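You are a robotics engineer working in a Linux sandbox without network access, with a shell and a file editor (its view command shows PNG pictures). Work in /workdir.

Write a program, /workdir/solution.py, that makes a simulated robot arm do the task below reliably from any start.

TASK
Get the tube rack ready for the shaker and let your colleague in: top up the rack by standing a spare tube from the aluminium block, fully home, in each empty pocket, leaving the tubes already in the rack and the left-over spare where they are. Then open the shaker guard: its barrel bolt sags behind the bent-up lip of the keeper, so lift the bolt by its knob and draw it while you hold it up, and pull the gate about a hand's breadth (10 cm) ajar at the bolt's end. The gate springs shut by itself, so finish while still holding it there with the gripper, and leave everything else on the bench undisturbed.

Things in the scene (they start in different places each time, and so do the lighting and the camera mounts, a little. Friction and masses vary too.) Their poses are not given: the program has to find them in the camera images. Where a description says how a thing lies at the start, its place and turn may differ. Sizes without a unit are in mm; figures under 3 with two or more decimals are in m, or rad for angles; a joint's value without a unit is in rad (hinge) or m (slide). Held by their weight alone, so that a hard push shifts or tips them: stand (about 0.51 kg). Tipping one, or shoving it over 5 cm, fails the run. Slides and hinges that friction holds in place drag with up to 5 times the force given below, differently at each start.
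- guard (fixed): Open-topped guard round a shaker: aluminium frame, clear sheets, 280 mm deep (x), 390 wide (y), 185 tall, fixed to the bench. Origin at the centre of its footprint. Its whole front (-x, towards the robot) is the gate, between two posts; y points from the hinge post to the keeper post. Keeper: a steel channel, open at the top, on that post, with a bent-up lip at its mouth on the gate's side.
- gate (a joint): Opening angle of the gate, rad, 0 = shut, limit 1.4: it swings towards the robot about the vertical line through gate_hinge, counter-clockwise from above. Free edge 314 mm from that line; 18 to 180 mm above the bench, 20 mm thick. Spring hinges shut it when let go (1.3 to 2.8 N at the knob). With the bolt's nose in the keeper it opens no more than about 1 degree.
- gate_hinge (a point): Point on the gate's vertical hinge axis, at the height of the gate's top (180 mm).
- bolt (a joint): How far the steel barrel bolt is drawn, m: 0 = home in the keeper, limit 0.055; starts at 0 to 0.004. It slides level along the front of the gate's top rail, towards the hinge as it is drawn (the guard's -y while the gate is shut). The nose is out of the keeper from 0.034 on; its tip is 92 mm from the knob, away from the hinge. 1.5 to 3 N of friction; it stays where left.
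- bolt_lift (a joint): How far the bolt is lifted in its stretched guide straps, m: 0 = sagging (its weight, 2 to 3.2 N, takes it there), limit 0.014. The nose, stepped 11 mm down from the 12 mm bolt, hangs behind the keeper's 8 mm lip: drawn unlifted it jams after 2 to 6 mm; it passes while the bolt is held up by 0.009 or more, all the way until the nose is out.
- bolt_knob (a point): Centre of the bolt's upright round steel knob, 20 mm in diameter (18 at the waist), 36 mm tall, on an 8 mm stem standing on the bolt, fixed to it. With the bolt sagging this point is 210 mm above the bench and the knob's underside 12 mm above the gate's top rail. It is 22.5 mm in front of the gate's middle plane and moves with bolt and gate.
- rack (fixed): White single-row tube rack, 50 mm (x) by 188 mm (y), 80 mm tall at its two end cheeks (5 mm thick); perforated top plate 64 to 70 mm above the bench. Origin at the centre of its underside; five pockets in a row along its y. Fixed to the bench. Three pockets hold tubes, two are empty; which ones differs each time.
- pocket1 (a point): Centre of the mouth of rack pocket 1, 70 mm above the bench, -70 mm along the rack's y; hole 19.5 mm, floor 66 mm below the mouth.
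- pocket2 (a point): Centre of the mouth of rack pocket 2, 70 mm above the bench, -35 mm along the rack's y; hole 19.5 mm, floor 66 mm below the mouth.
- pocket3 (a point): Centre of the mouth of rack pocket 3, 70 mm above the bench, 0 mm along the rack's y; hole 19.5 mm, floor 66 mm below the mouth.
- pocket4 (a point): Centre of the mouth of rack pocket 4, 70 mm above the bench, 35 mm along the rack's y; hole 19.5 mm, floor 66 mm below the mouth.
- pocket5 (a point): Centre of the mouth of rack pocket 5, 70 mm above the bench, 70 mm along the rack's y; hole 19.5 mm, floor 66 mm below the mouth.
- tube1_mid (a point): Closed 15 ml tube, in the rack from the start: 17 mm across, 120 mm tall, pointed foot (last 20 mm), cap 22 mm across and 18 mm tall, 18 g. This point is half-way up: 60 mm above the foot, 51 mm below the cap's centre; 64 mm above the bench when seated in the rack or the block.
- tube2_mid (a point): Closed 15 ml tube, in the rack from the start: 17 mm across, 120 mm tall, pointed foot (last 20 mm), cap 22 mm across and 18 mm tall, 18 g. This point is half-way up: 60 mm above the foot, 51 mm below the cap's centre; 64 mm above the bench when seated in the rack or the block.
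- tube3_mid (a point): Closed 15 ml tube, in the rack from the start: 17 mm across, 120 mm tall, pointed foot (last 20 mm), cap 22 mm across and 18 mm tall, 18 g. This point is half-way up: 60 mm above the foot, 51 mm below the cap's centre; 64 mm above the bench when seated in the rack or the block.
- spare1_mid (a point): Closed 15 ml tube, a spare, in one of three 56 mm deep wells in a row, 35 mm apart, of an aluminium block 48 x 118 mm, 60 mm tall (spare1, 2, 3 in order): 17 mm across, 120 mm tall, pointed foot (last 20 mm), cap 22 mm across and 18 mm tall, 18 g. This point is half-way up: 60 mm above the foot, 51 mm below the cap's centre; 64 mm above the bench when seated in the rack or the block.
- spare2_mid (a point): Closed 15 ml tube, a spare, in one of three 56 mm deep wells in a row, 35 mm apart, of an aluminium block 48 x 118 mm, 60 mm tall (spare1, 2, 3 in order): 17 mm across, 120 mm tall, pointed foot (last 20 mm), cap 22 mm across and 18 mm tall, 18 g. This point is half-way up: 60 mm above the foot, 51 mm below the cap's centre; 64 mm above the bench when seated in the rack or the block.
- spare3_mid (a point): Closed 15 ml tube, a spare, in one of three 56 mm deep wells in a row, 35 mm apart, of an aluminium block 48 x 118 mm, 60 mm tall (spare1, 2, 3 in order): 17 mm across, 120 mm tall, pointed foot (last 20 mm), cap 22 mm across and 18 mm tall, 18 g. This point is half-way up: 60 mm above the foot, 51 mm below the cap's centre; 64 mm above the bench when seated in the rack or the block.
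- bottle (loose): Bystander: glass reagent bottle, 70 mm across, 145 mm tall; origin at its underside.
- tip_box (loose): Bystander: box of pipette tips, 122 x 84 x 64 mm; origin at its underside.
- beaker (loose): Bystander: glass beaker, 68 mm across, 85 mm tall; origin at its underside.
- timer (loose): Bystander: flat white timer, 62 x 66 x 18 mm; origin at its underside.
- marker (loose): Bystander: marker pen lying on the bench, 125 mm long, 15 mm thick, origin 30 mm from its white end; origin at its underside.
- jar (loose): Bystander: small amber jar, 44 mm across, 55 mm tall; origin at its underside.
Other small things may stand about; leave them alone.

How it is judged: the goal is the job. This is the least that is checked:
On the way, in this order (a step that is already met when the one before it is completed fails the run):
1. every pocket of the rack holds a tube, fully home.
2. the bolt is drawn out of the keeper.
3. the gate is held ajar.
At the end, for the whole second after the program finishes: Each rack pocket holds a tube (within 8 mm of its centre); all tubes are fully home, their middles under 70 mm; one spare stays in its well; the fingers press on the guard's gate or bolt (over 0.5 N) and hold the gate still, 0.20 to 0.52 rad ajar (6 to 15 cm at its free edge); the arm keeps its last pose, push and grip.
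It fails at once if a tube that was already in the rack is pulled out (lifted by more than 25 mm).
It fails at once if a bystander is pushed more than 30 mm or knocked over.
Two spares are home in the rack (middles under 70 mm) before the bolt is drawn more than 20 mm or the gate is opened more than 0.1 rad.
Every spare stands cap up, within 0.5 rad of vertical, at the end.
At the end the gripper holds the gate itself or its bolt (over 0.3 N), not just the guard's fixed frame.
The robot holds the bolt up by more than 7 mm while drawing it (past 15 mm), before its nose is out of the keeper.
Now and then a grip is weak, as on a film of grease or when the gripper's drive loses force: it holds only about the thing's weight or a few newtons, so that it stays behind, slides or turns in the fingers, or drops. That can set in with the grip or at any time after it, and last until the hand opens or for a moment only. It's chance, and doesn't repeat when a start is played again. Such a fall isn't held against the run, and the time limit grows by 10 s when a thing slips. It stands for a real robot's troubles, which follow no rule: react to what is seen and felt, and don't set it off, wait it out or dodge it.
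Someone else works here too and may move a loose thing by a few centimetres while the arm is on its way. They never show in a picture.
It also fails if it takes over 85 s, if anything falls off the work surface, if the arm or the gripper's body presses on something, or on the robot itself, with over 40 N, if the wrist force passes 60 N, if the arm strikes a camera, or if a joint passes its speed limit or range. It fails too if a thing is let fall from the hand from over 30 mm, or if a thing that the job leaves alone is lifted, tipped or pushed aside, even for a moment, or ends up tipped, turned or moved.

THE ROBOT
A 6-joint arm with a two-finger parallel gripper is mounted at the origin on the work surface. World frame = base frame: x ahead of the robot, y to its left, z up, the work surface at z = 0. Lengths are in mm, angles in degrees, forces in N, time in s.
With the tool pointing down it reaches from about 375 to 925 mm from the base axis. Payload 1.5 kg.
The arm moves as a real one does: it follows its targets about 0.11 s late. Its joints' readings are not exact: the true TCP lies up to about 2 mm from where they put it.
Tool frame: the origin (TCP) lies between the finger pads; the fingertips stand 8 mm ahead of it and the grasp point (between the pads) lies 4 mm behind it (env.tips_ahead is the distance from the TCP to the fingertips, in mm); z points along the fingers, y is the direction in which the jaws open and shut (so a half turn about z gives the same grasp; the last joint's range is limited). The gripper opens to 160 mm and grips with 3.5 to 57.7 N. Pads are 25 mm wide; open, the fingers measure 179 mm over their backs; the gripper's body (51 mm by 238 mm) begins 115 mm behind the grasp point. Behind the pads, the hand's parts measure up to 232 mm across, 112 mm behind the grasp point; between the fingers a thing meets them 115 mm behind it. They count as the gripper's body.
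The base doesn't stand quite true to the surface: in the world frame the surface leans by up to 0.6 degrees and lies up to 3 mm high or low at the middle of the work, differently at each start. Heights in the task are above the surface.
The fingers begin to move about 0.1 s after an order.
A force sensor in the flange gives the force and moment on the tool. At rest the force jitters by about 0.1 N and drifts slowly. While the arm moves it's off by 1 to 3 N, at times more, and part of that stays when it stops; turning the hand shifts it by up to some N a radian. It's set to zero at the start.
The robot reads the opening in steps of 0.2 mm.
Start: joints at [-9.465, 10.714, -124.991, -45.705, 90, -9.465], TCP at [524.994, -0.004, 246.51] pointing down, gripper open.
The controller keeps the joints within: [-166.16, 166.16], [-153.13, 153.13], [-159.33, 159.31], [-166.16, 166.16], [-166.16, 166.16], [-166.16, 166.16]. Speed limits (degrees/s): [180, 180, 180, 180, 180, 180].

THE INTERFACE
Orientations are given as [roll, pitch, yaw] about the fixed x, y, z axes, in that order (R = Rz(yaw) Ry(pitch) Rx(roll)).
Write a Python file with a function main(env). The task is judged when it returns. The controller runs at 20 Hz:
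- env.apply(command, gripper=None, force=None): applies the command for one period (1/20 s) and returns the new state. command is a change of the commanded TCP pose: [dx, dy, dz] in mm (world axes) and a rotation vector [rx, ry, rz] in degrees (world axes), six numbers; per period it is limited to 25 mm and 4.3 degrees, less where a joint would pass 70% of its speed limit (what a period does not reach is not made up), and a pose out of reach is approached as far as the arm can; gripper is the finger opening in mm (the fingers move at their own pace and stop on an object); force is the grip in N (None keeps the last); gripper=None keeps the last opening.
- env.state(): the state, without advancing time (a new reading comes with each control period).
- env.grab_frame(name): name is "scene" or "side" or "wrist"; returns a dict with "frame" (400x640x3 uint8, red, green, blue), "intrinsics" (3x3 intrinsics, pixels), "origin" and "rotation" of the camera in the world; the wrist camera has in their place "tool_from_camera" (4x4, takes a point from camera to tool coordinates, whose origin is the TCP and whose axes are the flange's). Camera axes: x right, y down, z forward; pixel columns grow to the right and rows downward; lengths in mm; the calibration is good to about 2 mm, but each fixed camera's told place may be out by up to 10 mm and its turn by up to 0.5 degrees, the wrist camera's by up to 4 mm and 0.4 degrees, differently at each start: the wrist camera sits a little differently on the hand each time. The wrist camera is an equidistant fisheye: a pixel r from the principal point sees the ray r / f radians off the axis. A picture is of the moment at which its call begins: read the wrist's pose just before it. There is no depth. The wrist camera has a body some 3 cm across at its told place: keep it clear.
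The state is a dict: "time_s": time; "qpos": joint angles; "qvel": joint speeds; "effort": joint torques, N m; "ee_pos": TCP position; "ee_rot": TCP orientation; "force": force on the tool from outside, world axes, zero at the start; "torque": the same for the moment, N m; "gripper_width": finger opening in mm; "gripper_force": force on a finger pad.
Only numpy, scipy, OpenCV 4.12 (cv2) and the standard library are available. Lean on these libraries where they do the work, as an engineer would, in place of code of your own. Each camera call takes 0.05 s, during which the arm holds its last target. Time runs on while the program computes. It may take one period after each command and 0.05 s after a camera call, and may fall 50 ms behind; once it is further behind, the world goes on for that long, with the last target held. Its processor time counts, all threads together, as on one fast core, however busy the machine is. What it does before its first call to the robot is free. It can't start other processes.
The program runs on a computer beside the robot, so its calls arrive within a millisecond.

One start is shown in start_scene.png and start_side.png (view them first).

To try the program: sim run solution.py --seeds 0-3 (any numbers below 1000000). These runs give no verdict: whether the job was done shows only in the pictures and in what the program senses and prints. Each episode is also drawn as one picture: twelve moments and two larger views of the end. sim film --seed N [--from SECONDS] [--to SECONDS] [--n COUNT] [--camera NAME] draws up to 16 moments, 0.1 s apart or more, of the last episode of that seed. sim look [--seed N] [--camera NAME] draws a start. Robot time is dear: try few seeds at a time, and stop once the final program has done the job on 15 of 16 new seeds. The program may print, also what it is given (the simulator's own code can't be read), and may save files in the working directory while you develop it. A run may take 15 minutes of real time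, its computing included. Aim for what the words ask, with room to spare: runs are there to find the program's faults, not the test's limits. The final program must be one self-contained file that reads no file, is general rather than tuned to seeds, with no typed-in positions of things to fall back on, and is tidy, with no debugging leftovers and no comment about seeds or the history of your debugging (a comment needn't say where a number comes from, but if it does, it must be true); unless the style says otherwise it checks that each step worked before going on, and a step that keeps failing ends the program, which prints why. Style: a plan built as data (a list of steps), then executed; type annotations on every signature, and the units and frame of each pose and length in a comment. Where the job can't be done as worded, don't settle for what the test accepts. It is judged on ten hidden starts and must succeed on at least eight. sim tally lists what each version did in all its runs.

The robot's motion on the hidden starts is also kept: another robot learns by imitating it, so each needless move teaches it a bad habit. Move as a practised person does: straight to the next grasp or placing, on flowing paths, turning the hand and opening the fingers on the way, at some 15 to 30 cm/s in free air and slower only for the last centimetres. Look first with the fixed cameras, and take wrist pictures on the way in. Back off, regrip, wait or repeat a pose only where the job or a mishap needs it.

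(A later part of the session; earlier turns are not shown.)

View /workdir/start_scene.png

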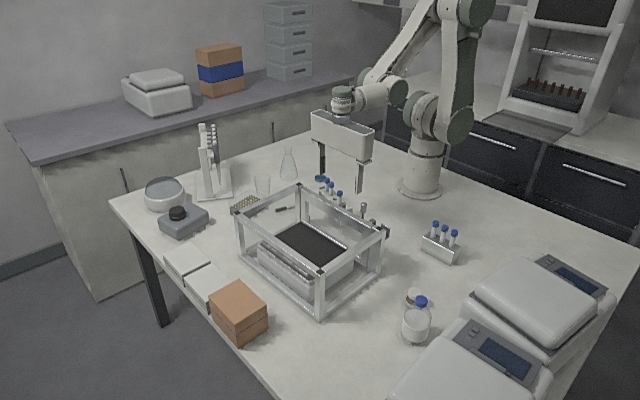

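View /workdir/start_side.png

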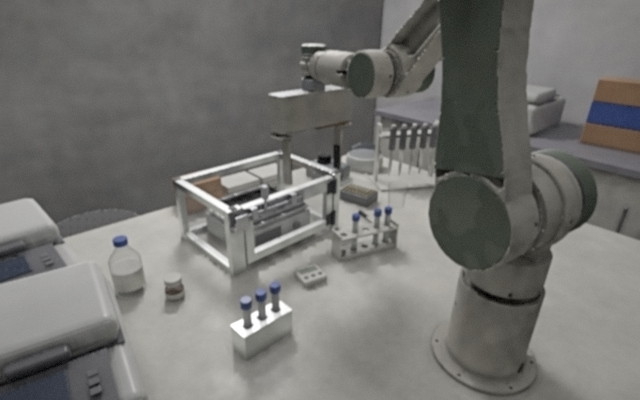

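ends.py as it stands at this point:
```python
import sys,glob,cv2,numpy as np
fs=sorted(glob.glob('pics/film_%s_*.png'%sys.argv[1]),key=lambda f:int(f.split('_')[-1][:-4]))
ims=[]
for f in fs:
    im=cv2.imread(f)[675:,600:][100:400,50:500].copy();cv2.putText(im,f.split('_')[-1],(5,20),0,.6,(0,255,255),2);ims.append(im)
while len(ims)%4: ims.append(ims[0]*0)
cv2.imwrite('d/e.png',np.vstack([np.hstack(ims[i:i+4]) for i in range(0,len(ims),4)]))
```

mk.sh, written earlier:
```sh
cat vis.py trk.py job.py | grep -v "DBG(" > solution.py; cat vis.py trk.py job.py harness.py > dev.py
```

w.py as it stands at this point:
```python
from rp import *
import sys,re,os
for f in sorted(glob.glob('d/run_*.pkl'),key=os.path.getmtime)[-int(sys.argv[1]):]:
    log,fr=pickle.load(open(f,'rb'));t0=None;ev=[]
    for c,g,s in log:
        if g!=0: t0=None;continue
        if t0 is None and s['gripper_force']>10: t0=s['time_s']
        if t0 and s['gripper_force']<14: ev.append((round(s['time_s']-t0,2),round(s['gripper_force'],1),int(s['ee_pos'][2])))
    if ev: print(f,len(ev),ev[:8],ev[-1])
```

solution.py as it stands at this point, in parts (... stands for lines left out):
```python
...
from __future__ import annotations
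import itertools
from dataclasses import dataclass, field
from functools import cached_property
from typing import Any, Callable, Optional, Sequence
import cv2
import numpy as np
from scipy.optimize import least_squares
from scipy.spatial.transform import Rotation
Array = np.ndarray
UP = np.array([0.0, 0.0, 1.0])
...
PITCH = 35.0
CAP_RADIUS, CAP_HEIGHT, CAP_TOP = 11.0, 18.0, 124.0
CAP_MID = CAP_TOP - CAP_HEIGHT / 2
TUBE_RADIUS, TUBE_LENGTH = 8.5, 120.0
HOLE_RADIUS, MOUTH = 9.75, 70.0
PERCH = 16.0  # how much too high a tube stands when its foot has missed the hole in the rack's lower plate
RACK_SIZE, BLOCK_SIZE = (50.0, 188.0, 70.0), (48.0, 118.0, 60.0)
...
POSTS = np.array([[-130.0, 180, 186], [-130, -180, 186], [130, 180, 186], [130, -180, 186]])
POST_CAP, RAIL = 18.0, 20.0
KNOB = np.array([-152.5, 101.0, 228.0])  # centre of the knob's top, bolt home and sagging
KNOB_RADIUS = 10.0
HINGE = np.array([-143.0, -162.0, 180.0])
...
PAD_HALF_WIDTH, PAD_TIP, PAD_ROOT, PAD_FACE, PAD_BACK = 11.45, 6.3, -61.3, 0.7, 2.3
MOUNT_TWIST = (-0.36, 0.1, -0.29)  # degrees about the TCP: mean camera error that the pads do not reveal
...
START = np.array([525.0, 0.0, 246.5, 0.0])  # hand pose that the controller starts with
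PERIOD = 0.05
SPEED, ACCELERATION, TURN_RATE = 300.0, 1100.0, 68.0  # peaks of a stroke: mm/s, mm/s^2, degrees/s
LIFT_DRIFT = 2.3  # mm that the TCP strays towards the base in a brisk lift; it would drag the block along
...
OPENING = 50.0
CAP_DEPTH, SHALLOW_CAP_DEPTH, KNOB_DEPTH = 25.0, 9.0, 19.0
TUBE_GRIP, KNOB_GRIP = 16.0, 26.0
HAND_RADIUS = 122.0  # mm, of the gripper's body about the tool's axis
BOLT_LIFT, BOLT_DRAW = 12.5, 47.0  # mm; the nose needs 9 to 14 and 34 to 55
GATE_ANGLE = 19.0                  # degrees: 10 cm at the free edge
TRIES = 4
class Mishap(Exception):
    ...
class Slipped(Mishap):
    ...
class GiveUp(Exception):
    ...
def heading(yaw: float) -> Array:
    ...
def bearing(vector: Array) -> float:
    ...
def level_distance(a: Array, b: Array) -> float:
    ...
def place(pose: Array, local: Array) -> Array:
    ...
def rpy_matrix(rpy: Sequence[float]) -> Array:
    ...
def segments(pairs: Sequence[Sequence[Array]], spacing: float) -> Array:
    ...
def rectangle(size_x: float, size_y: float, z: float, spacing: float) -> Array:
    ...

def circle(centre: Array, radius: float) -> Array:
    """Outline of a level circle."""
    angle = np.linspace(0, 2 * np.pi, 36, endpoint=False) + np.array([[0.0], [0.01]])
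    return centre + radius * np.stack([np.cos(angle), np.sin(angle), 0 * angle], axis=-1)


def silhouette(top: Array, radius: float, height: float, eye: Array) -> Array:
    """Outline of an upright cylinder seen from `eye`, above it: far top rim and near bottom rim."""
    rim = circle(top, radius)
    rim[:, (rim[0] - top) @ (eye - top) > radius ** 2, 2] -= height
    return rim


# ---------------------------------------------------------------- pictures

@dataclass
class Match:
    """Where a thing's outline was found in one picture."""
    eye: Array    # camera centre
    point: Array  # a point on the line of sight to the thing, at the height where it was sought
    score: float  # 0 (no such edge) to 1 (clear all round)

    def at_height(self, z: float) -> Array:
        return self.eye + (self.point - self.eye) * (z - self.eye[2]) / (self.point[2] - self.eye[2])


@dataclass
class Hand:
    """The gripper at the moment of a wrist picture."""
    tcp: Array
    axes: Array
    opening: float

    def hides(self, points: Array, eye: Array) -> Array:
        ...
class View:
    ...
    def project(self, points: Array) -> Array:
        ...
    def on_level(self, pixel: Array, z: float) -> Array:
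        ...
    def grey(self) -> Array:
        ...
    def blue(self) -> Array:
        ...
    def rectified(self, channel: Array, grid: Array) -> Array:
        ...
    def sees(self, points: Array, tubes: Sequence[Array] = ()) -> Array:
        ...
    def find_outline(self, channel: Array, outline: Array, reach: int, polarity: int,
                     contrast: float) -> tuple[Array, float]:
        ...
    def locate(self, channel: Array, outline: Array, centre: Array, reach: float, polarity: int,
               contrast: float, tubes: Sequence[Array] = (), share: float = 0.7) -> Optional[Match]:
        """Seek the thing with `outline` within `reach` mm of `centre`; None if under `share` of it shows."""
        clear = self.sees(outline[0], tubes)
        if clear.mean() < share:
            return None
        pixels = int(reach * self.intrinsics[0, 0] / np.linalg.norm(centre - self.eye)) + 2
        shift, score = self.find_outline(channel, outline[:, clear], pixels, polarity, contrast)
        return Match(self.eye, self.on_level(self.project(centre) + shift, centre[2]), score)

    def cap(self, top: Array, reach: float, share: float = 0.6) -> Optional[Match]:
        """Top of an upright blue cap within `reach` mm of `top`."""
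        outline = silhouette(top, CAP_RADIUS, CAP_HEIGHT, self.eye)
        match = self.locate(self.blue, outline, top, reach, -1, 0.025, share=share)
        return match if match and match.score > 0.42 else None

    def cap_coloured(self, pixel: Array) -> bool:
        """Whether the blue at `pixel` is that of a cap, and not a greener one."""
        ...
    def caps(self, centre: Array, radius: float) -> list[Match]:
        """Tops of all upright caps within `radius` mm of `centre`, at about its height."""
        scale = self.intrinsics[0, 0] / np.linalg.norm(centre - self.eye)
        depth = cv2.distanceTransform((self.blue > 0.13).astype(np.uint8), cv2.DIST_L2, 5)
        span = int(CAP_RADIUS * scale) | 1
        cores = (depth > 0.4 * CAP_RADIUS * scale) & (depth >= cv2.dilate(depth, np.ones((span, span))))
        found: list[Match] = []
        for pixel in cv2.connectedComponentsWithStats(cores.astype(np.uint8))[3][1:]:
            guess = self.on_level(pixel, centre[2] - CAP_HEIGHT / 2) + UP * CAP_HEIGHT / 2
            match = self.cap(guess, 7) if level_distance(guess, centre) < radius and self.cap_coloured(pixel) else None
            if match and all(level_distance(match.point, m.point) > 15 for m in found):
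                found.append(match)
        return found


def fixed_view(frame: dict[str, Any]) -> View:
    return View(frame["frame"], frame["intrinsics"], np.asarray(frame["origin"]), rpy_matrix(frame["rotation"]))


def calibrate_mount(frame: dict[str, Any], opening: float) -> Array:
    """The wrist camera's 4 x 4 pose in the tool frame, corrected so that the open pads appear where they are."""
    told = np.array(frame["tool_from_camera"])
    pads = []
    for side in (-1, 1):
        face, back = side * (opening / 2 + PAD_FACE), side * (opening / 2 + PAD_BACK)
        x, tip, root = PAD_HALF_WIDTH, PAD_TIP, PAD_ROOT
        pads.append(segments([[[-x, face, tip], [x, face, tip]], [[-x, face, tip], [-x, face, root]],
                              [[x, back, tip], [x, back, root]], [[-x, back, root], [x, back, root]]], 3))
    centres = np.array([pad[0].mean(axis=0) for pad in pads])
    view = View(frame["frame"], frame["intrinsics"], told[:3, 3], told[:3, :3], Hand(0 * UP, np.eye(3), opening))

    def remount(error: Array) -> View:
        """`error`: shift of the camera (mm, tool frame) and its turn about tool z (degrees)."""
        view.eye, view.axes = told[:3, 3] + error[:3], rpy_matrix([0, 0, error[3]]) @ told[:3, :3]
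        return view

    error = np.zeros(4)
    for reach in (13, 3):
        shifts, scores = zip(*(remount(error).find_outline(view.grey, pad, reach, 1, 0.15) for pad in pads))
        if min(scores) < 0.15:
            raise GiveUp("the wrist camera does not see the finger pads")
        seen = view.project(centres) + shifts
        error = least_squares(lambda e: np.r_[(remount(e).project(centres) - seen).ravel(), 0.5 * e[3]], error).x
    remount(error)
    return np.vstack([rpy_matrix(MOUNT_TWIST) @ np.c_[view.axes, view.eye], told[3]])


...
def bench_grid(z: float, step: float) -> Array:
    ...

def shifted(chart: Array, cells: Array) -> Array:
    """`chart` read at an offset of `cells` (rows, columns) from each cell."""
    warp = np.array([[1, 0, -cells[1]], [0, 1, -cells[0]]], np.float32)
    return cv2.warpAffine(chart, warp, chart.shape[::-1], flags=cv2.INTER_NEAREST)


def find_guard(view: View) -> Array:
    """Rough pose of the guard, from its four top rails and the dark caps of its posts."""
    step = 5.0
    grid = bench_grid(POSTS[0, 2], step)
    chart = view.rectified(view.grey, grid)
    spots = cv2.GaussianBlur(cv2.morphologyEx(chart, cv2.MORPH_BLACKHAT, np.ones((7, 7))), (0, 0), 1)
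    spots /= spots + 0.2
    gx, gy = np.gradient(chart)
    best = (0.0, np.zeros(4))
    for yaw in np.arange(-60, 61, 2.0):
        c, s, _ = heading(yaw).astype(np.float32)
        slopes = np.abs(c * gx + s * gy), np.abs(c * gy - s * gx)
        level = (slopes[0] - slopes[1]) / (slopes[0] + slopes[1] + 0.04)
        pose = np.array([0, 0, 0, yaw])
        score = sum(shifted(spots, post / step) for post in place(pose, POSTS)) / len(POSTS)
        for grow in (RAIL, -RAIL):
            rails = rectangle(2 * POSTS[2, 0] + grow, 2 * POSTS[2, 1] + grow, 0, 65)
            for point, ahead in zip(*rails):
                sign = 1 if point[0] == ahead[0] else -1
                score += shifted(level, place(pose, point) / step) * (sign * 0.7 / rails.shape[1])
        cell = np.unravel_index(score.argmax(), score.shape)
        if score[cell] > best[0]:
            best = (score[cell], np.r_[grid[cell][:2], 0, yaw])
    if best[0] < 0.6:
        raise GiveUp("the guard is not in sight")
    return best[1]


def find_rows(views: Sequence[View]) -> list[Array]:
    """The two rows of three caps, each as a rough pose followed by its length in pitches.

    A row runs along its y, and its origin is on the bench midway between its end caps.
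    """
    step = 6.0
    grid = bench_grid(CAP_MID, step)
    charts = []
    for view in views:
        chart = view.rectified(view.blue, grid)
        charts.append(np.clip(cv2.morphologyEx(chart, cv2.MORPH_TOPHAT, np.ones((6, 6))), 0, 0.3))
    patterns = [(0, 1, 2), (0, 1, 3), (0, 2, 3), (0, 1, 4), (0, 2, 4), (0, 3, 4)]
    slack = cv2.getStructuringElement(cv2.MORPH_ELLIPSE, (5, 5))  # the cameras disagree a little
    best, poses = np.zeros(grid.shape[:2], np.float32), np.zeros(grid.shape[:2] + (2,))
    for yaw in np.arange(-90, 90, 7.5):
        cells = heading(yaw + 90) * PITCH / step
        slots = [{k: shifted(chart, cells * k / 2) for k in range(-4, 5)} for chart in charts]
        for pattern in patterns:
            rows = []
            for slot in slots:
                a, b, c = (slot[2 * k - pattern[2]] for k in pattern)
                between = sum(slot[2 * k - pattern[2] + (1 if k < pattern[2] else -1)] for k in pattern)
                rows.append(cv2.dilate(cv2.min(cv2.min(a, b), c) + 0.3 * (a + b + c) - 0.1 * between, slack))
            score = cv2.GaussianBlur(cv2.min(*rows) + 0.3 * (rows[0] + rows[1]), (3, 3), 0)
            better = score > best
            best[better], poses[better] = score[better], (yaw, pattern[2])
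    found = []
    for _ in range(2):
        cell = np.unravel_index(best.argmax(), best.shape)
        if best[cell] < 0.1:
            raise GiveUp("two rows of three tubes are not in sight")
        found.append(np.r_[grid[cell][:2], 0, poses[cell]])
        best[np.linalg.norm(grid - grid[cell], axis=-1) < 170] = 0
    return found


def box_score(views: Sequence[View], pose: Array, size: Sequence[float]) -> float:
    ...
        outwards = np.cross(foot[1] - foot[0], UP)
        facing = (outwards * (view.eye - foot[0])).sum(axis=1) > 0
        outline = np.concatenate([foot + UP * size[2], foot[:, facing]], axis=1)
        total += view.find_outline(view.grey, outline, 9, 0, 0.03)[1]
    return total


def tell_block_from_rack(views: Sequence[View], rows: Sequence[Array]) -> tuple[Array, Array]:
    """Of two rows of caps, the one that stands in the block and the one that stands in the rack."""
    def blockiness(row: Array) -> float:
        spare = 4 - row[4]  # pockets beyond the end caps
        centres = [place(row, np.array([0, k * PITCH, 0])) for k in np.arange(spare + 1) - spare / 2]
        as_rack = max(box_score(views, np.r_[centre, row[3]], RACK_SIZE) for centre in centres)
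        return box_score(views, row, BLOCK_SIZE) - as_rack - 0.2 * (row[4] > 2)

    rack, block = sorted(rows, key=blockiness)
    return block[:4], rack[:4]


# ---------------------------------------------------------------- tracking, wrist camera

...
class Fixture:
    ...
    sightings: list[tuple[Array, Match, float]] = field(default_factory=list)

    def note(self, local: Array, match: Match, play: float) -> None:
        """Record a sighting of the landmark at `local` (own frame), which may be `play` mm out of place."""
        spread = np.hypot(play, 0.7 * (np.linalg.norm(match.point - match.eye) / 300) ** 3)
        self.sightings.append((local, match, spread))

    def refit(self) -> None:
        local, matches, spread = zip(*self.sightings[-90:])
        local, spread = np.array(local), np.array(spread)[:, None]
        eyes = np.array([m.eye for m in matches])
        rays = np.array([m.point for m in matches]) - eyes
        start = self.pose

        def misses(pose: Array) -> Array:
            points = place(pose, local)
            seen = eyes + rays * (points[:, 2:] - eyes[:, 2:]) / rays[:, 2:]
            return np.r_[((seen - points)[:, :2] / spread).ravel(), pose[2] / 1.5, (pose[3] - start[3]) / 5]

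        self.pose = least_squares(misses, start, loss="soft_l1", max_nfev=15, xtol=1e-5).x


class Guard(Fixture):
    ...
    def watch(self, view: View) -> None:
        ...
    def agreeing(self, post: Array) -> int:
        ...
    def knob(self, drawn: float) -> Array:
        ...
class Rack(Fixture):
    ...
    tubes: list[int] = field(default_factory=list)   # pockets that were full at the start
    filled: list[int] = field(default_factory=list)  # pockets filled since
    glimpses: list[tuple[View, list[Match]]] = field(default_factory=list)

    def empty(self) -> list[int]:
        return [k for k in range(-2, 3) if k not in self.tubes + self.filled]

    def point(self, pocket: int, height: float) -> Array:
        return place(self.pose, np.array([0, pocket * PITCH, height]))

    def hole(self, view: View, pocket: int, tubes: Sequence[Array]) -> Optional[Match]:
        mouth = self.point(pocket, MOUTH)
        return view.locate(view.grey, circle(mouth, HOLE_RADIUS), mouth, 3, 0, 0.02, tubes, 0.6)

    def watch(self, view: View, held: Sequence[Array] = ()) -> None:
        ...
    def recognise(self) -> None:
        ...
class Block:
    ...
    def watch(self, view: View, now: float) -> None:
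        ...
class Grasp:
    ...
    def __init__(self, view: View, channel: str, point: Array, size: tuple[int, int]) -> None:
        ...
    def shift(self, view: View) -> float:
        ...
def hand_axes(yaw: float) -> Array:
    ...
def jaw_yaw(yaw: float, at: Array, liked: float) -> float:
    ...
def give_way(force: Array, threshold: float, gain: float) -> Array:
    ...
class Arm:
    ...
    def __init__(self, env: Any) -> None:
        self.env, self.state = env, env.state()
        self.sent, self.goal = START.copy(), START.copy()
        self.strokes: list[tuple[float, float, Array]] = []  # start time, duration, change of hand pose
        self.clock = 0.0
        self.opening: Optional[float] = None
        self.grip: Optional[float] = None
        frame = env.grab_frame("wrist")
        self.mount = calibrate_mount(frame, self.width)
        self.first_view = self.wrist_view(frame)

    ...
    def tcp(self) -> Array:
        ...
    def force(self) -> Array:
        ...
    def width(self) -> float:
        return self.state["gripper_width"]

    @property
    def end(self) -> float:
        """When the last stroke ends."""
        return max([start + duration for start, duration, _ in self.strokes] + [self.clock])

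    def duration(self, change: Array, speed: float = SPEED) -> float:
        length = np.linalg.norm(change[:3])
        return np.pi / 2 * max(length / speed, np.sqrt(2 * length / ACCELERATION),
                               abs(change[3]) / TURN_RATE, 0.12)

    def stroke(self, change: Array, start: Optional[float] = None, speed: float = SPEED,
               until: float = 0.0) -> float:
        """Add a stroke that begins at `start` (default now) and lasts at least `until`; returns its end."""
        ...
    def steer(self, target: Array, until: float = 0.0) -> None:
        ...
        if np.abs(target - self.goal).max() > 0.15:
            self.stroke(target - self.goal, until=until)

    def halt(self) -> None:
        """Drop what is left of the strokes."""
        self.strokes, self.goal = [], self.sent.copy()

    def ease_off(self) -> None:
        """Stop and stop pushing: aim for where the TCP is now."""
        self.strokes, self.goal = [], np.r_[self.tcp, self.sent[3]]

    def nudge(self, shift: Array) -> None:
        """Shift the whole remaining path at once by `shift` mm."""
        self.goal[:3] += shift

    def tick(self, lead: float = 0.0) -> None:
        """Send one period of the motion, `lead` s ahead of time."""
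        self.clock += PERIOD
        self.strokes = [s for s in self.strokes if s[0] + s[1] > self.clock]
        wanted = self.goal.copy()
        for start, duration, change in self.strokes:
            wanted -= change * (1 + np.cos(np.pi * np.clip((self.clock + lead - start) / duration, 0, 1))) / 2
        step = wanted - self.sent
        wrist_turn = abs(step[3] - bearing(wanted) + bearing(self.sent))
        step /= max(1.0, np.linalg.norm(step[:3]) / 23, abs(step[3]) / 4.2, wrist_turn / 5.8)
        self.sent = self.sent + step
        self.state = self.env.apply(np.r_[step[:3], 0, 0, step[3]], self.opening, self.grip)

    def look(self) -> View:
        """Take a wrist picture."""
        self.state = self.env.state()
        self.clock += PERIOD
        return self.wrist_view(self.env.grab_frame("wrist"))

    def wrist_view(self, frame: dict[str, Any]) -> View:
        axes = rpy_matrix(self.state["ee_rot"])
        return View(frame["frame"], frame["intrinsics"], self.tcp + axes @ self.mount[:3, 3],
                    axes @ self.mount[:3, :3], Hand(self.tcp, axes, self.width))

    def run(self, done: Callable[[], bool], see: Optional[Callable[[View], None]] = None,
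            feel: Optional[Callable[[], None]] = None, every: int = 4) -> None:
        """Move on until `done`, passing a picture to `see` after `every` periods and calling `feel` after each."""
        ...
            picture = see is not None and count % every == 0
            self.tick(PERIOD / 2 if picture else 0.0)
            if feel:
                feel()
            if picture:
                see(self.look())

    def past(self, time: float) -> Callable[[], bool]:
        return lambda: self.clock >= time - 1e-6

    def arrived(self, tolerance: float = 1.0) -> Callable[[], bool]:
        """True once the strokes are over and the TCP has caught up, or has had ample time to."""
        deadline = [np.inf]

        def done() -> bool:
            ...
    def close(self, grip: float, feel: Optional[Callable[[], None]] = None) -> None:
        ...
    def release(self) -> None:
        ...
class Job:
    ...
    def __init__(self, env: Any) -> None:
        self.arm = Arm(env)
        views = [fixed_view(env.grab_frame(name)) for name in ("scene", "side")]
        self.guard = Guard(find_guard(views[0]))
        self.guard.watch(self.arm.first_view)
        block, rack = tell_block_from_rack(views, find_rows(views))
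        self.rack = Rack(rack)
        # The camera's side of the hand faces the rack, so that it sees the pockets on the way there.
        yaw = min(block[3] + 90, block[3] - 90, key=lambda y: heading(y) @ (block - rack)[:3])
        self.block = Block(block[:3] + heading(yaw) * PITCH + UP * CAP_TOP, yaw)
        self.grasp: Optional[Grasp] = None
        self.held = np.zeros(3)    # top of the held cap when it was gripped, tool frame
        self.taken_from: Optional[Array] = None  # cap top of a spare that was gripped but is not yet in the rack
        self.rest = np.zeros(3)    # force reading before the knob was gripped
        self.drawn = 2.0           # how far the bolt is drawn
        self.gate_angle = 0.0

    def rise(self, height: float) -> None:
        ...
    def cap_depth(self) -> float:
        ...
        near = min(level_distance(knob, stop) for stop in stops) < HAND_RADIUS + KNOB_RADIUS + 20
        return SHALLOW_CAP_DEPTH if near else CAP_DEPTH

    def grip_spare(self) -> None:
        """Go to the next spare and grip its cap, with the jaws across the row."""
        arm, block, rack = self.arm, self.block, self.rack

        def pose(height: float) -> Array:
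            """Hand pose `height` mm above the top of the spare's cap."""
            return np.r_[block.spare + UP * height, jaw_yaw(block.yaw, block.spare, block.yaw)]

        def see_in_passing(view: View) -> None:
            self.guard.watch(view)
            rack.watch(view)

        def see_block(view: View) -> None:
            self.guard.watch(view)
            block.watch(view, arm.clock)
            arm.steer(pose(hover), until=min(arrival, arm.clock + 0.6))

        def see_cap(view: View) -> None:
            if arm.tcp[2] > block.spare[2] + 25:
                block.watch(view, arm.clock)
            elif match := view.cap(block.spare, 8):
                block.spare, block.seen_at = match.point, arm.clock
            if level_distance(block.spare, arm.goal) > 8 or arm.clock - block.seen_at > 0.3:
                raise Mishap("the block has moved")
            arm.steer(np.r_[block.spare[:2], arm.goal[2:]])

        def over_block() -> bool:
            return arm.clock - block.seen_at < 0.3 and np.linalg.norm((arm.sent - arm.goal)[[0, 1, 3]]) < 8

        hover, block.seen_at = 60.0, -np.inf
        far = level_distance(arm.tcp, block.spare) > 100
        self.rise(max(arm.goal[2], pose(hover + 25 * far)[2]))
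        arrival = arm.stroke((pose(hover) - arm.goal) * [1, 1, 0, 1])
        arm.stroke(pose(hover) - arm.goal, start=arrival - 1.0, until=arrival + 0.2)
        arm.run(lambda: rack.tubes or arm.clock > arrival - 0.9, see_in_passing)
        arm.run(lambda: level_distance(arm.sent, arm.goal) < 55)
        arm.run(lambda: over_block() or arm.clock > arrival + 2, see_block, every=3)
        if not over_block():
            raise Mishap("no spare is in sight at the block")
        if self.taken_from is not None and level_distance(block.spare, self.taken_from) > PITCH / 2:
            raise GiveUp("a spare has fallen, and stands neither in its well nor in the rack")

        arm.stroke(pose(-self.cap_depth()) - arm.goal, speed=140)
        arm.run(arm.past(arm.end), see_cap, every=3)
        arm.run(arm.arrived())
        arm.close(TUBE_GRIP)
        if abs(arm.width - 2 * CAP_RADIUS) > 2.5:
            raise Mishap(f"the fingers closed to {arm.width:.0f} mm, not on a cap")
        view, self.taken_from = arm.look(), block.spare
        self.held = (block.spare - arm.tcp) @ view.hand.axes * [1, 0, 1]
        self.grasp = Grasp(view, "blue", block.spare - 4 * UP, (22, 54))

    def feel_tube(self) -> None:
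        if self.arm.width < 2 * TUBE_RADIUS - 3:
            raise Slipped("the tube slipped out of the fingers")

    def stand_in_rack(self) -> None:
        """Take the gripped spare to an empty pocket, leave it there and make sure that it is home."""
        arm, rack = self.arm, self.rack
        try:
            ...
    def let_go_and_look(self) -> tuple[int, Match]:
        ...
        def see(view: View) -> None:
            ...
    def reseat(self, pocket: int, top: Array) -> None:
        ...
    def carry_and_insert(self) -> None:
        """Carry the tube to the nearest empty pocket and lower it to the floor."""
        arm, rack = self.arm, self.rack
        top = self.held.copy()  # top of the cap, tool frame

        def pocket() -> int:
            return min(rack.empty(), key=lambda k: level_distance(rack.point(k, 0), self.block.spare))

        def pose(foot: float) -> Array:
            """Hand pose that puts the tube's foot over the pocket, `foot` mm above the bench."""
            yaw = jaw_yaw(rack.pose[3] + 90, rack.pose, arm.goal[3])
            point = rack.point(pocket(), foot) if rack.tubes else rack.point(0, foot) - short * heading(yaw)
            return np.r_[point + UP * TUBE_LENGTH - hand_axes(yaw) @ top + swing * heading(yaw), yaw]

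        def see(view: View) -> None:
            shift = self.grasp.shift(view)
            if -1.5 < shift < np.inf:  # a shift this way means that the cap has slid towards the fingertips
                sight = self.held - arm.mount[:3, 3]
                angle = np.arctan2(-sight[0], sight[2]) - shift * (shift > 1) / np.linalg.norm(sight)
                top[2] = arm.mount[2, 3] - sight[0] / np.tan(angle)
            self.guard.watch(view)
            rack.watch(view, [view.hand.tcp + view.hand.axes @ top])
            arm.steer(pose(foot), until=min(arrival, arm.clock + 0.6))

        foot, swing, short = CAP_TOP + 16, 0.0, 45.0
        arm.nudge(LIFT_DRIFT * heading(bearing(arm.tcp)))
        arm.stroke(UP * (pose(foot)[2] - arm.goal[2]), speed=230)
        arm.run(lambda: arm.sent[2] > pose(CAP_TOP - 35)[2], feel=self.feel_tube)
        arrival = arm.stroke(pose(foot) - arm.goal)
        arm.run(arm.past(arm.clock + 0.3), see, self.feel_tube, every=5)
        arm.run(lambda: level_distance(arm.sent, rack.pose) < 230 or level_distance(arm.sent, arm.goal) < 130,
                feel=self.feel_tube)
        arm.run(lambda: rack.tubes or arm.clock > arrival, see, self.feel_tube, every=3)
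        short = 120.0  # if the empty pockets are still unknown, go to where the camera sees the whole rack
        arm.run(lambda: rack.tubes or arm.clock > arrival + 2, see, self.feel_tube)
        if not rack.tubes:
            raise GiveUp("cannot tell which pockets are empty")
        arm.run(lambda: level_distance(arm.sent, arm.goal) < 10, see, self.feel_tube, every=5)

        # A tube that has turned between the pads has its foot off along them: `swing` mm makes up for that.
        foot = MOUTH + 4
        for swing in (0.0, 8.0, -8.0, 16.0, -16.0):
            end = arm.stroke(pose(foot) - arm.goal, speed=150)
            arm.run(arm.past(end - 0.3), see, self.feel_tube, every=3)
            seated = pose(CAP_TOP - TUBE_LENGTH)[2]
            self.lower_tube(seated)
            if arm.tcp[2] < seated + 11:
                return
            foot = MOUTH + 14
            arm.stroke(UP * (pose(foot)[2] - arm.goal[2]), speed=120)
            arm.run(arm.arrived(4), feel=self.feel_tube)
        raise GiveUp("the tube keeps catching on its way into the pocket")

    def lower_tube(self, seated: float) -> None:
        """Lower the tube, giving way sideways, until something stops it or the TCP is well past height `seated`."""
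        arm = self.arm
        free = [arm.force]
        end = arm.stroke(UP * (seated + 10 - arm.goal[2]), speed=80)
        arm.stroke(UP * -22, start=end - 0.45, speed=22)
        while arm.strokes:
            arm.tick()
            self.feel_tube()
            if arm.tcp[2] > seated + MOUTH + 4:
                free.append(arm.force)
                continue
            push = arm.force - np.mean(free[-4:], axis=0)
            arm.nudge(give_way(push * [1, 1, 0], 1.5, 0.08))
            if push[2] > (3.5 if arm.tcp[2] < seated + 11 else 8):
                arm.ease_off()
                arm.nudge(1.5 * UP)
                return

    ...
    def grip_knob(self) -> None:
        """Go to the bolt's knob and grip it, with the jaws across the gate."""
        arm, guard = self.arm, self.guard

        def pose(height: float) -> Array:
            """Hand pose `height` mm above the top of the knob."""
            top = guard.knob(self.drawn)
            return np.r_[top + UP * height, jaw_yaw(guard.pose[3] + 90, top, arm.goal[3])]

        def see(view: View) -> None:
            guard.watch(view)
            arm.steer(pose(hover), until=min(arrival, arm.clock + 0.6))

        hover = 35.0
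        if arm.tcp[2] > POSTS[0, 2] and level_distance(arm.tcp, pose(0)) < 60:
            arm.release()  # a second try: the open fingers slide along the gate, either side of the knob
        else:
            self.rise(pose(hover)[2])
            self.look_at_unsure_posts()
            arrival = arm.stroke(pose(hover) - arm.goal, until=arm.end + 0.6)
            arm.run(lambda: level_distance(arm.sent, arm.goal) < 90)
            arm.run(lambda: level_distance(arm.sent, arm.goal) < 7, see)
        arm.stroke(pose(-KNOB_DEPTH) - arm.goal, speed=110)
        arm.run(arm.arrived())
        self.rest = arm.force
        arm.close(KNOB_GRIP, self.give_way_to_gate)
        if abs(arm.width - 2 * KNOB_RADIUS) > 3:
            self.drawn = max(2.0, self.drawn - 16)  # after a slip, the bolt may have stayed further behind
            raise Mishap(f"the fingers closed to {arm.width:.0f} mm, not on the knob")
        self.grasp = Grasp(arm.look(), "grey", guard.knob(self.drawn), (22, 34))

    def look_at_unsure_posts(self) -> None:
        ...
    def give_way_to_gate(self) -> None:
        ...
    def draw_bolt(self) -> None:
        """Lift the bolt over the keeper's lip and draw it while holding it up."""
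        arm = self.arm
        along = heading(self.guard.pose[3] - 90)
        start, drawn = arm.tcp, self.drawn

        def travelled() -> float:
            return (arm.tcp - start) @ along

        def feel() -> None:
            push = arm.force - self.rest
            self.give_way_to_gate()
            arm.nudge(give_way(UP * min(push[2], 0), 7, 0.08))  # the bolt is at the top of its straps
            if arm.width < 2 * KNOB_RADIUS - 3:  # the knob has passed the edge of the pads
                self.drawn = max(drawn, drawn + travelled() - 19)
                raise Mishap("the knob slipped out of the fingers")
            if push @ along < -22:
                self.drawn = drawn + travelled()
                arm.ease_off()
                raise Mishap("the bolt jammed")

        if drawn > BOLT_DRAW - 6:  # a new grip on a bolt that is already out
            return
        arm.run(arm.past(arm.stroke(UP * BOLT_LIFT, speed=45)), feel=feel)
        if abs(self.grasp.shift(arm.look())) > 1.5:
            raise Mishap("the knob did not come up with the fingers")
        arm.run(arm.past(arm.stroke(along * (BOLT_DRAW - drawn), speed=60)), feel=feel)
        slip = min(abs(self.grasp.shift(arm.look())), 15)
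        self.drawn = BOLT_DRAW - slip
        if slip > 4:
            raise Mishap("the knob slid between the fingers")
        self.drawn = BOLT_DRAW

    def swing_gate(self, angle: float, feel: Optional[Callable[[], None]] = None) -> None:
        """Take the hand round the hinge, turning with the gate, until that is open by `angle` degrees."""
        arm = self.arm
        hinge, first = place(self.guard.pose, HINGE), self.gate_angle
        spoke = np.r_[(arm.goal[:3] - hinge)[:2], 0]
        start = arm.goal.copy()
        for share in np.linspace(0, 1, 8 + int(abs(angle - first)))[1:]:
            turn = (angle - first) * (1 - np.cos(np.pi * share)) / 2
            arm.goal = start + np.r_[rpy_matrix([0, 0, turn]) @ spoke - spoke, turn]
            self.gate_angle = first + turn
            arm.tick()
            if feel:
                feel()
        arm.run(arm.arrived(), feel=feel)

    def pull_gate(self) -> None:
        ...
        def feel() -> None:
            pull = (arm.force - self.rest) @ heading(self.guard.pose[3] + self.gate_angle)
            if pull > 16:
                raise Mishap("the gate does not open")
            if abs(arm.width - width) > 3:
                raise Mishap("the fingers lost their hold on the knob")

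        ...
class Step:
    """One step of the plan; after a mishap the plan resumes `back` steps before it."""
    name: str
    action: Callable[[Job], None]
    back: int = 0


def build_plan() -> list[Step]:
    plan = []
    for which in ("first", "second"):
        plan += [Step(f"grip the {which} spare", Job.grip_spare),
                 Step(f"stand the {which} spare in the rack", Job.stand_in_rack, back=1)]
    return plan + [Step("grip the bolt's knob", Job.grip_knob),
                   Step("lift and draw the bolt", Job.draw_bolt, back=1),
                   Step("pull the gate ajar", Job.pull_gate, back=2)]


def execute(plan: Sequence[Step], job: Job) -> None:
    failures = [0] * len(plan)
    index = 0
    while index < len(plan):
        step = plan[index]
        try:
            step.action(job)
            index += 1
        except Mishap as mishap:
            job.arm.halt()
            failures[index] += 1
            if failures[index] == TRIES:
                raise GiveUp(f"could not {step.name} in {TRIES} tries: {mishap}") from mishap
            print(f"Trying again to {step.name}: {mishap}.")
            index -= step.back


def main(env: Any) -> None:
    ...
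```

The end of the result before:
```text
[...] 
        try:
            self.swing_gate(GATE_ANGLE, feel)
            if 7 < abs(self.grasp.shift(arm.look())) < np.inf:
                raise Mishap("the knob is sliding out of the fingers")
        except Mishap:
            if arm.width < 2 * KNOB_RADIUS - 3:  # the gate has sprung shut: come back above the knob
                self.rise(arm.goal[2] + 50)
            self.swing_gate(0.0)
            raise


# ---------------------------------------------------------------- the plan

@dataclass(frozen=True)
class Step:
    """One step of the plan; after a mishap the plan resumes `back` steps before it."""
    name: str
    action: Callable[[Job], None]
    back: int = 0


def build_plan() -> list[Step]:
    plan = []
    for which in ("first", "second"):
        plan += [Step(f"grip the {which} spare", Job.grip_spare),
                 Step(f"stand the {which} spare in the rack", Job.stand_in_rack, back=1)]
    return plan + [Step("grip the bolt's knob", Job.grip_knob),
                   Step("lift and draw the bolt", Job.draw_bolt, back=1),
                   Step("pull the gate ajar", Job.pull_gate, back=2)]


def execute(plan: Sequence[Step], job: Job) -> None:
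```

```bash
cd /workdir; python3 - <<'E'
def edit(fn,pairs):
    s=open(fn).read()
    for a,b in pairs:
        assert a in s,a
        s=s.replace(a,b)
    open(fn,'w').write(s)
edit('trk.py',[('''    def ease_off(self) -> None:
        """Stop and stop pushing: aim for where the TCP is now."""
        self.strokes, self.goal = [], np.r_[self.tcp, self.sent[3]]
''','''    def ease_off(self, up: float = 0.0) -> None:
        """Stop pushing at once: aim for where the TCP is now, or `up` mm above that."""
        self.strokes, self.goal = [], np.r_[self.tcp + UP * up, self.sent[3]]
        self.tick()
'''),
('''    def refit(self) -> None:
''','''    def refit(self) -> None:
        """Robust fit of the pose to the lines of sight; the bench lies within a few mm of z = 0."""
'''),
('''height: float) -> Array:
        return place(self.pose, np.array([0, pocket''','''height: float) -> Array:
        """Point on the axis of `pocket`, `height` mm above the bench."""
        return place(self.pose, np.array([0, pocket'''),
('''-> Optional[Match]:
        mouth =''','''-> Optional[Match]:
        """The mouth of `pocket`, unless upright `tubes` (cap tops) hide it."""
        mouth ='''),
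('''speed: float = SPEED) -> float:
''','''speed: float = SPEED) -> float:
        """Time that a cosine stroke needs for a `change` of hand pose, peaking at `speed` mm/s at most."""
'''),
('''        wrist_turn = abs''','''        # Stay inside the controller's limits per period, so that it never cuts a step short.
        wrist_turn = abs'''),
('''    def past(self, time: float) -> Callable[[], bool]:
''','''    def past(self, time: float) -> Callable[[], bool]:
        """True from `time` on."""
'''),
('''    def wrist_view(self, frame: dict[str, Any]) -> View:
''','''    def wrist_view(self, frame: dict[str, Any]) -> View:
        """`frame`, taken at the state read last."""
'''),
("        self.clock = 0.0\n","        self.clock = 0.0  # time along the motion: it stands still while the program computes\n"),
("self.sent, self.goal = START.copy(), START.copy()","self.sent, self.goal = START.copy(), START.copy()  # hand poses: commanded so far, and in the end"),
("self.mount = calibrate_mount(frame, self.width)","self.mount = calibrate_mount(frame, self.width)  # camera to tool frame"),
])
edit('vis.py',[("def fixed_view(frame: dict[str, Any]) -> View:\n","def fixed_view(frame: dict[str, Any]) -> View:\n    \"\"\"A fixed camera's frame, at its told pose.\"\"\"\n"),
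("    tcp: Array\n    axes: Array\n    opening: float\n","    tcp: Array\n    axes: Array     # tool axes, as columns\n    opening: float\n"),
("    eye: Array\n    axes: Array\n    hand","    eye: Array   # camera centre\n    axes: Array  # camera axes, as columns\n    hand"),
("    def at_height(self, z: float) -> Array:\n","    def at_height(self, z: float) -> Array:\n        \"\"\"Where the thing is if it lies at height `z`.\"\"\"\n"),
])
edit('job.py',[("""                arm.ease_off()
                arm.nudge(1.5 * UP)
""","                arm.ease_off(up=1.5)\n"),
("        self.gate_angle = 0.0\n",""),
("""            raise Mishap("the knob slid between the fingers")
        self.drawn = BOLT_DRAW
""","""            raise Mishap("the knob slid between the fingers")

    def gate_angle(self, point: Array) -> float:
        \"\"\"Degrees by which the gate is open when the knob is at `point`.\"\"\"
        hinge = place(self.guard.pose, HINGE)
        return (bearing(point[:3] - hinge) - bearing(self.guard.knob(self.drawn) - hinge) + 180) % 360 - 180
"""),
("place(self.guard.pose, HINGE), self.gate_angle\n","place(self.guard.pose, HINGE), self.gate_angle(arm.goal)\n"),
("            self.gate_angle = first + turn\n",""),
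("self.guard.pose[3] + self.gate_angle)","self.guard.pose[3] + self.gate_angle(arm.tcp))"),
("""            if pull > 16:
""","""            if pull > 16:
                arm.ease_off()
"""),
("    def feel_tube(self) -> None:\n","    def feel_tube(self) -> None:\n        \"\"\"Raise if the fingers have closed on nothing.\"\"\"\n"),
("        hover, block.seen_at = 60.0, -np.inf\n","        hover = 60.0  # mm, TCP above the cap\n        block.seen_at = -np.inf\n"),
("        hover = 35.0\n","        hover = 35.0  # mm, TCP above the knob\n"),
("        foot, swing, short = CAP_TOP + 16, 0.0, 45.0\n","""        foot = CAP_TOP + 16       # mm above the bench: clear of the other tubes
        swing, short = 0.0, 45.0  # mm along the row: past the pocket, and short of the rack's middle until it is known
"""),
("""        self.held = np.zeros(3)    # top of the held cap when it was gripped, tool frame
        self.taken_from: Optional[Array] = None  # cap top of a spare that was gripped but is not yet in the rack
        self.rest = np.zeros(3)    # force reading before the knob was gripped
        self.drawn = 2.0           # how far the bolt is drawn
""","""        self.taken_from: Optional[Array] = None  # cap top of a spare that was gripped but is not yet in the rack
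        self.held = np.zeros(3)  # top of the held cap when it was gripped, tool frame
        self.rest = np.zeros(3)  # force reading before the knob was gripped, world axes
        self.drawn = 2.0         # mm that the bolt is drawn; it starts at 0 to 4
"""),
("def build_plan() -> list[Step]:\n","def build_plan() -> list[Step]:\n    \"\"\"The steps of the job, in order.\"\"\"\n"),
("job: Job) -> None:\n    failures","job: Job) -> None:\n    \"\"\"Run the steps, going back after a mishap; a step that fails TRIES times ends the job.\"\"\"\n    failures"),
])
E
bash mk.sh; awk 'length>120' solution.py; cat > c3.py <<'E'
import ast,re
src=open('solution.py').read();T=ast.parse(src)
for n in ast.walk(T):
    if isinstance(n,ast.FunctionDef) and (n.returns is None or any(a.annotation is None and a.arg!='self' for a in n.args.args)): print('annot',n.name)
for w in set(re.findall(r'\b[A-Z][A-Z_]{2,}\b',src))|{n.name for n in ast.walk(T) if isinstance(n,ast.FunctionDef)}:
    if len(re.findall(r'\b'+w+r'\b',src))==1: print('once',w,end='; ')
print()
s=open('vis.py').read().replace("        if best[cell] < 0.1:","        LOG.append(best[cell])\n        if best[cell] < 0.1:").replace("    return found\n\n\ndef box","    LOG.append(best.max())\n    return found\n\n\ndef box").replace("    if best[0] < 0.6:","    LOG.append(best[0])\n    if best[0] < 0.6:").replace("        if min(scores) < 0.15","        LOG.append(min(scores))\n        if min(scores) < 0.15")
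t=open('trk.py').read().replace("    rack, block = sorted","    LOG.append(abs(blockiness(rows[0])-blockiness(rows[1])))\n    rack, block = sorted")
G={'LOG':[],'__name__':'__main__'};exec(s+t,G)
import glob,pickle,numpy as np
R=[]
for f in glob.glob('d/run_*.pkl'):
    log,fr=pickle.load(open(f,'rb'));G['LOG'].clear()
    G['calibrate_mount'](fr[0][2],160.);V=[G['fixed_view'](fr[k][2]) for k in(1,2)];G['find_guard'](V[0]);b,r=G['tell_block_from_rack'](V,G['find_rows'](V));R.append(G['LOG']+[b[1]-r[1]])
R=np.array(R);np.set_printoptions(precision=2,suppress=True)
print(len(R),'pad pad guard row1 row2 next margin dy');print(np.sort(R,0)[[0,1,2,len(R)//2,-1]])
E
python3 c3.py
```

```text
once INTER_NEAREST; once MORPH_BLACKHAT; once INTER_LINEAR; once MORPH_ELLIPSE; once TM_CCOEFF_NORMED; once MORPH_TOPHAT; once main; once BORDER_REPLICATE; 
38 pad pad guard row1 row2 next margin dy
[[  0.38   0.38   1.     0.39   0.22   0.1    0.12 342.  ]
 [  0.4    0.45   1.06   0.46   0.26   0.11   0.19 360.  ]
 [  0.44   0.47   1.08   0.52   0.3    0.11   0.19 366.  ]
 [  0.52   0.54   1.2    0.67   0.48   0.14   0.41 474.  ]
 [  0.6    0.59   1.33   0.82   0.65   0.18   0.65 678.  ]]
```

```bash
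cd /workdir; sim run solution.py --seeds 1000-1015 | grep -v drawn; N=$(ls -t pics | head -1 | cut -d_ -f2); python3 ends.py $N; python3 - <<E
import glob,cv2,numpy as np
fs=sorted(glob.glob('pics/film_${N}_*.png'))
ims=[cv2.resize(cv2.imread(f)[675:,:600],(480,360),interpolation=cv2.INTER_AREA) for f in fs]
cv2.imwrite('d/o.png',np.vstack([np.hstack(ims[i:i+4]) for i in range(0,16,4)]))
E
```

View /workdir/d/e.png

```text
seed 1000: ran (26.52 s, 0.37 s of it while the program computed)
  peaks (forces smoothed over 0.04 s; joint_speed as a share of its limit): {'wrist_N': 17.22, 'joint_speed': 0.56}
  printed:
    The rack is full and the gate is held ajar.
seed 1001: ran (25.89 s, 0.49 s of it while the program computed)
  peaks (forces smoothed over 0.04 s; joint_speed as a share of its limit): {'wrist_N': 15.14, 'joint_speed': 0.62}
  printed:
    The rack is full and the gate is held ajar.
seed 1002: ran (28.32 s, 0.47 s of it while the program computed)
  peaks (forces smoothed over 0.04 s; joint_speed as a share of its limit): {'wrist_N': 21.53, 'joint_speed': 0.61}
  printed:
    The rack is full and the gate is held ajar.
seed 1003: ran (28.25 s, 0.15 s of it while the program computed)
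  peaks (forces smoothed over 0.04 s; joint_speed as a share of its limit): {'wrist_N': 15.87, 'joint_speed': 0.6}
  printed:
    The rack is full and the gate is held ajar.
seed 1004: ran (24.31 s, 0.31 s of it while the program computed)
  peaks (forces smoothed over 0.04 s; joint_speed as a share of its limit): {'wrist_N': 13.28, 'joint_speed': 0.49}
  printed:
    The rack is full and the gate is held ajar.
seed 1005: ran (30.67 s, 0.32 s of it while the program computed)
  peaks (forces smoothed over 0.04 s; joint_speed as a share of its limit): {'wrist_N': 26.22, 'joint_speed': 0.59}
  printed:
    Trying again to pull the gate ajar: the knob is sliding out of the fingers.
    The rack is full and the gate is held ajar.
seed 1006: ran (29.44 s, 0.14 s of it while the program computed)
  peaks (forces smoothed over 0.04 s; joint_speed as a share of its limit): {'wrist_N': 22.94, 'joint_speed': 0.51}
  printed:
    The rack is full and the gate is held ajar.
seed 1007: ran (26.27 s, 0.33 s of it while the program computed)
  peaks (forces smoothed over 0.04 s; joint_speed as a share of its limit): {'wrist_N': 17.0, 'joint_speed': 0.52}
  printed:
    The rack is full and the gate is held ajar.
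seed 1008: ran (27.22 s, 0.32 s of it while the program computed)
  peaks (forces smoothed over 0.04 s; joint_speed as a share of its limit): {'wrist_N': 17.92, 'joint_speed': 0.51}
  printed:
    The rack is full and the gate is held ajar.
seed 1009: ran (26.12 s, 0.28 s of it while the program computed)
  peaks (forces smoothed over 0.04 s; joint_speed as a share of its limit): {'wrist_N': 12.39, 'joint_speed': 0.56}
  printed:
    The rack is full and the gate is held ajar.
seed 1010: ran (25.32 s, 0.17 s of it while the program computed)
  peaks (forces smoothed over 0.04 s; joint_speed as a share of its limit): {'wrist_N': 20.71, 'joint_speed': 0.63}
  printed:
    The rack is full and the gate is held ajar.
seed 1011: ran (27.77 s, 0.28 s of it while the program computed)
  peaks (forces smoothed over 0.04 s; joint_speed as a share of its limit): {'wrist_N': 16.96, 'joint_speed': 0.5}
  printed:
    Trying again to stand the first spare in the rack: the tube slipped out of the fingers.
    The rack is full and the gate is held ajar.
seed 1012: ran (23.48 s, 0.48 s of it while the program computed)
  peaks (forces smoothed over 0.04 s; joint_speed as a share of its limit): {'wrist_N': 25.73, 'joint_speed': 0.56}
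  printed:
    The rack is full and the gate is held ajar.
seed 1013: ran (25.9 s, 0.3 s of it while the program computed)
  peaks (forces smoothed over 0.04 s; joint_speed as a share of its limit): {'wrist_N': 8.94, 'joint_speed': 0.52}
  printed:
    The rack is full and the gate is held ajar.
seed 1014: ran (24.35 s, 0.25 s of it while the program computed)
  peaks (forces smoothed over 0.04 s; joint_speed as a share of its limit): {'wrist_N': 29.7, 'joint_speed': 0.49}
  printed:
    The rack is full and the gate is held ajar.
seed 1015: ran (8.61 s, 0.31 s of it while the program computed)
  peaks (forces smoothed over 0.04 s; joint_speed as a share of its limit): {'wrist_N': 5.43, 'joint_speed': 0.53}
  printed:
    Stopped: cannot tell which pockets are empty.
16 run
```

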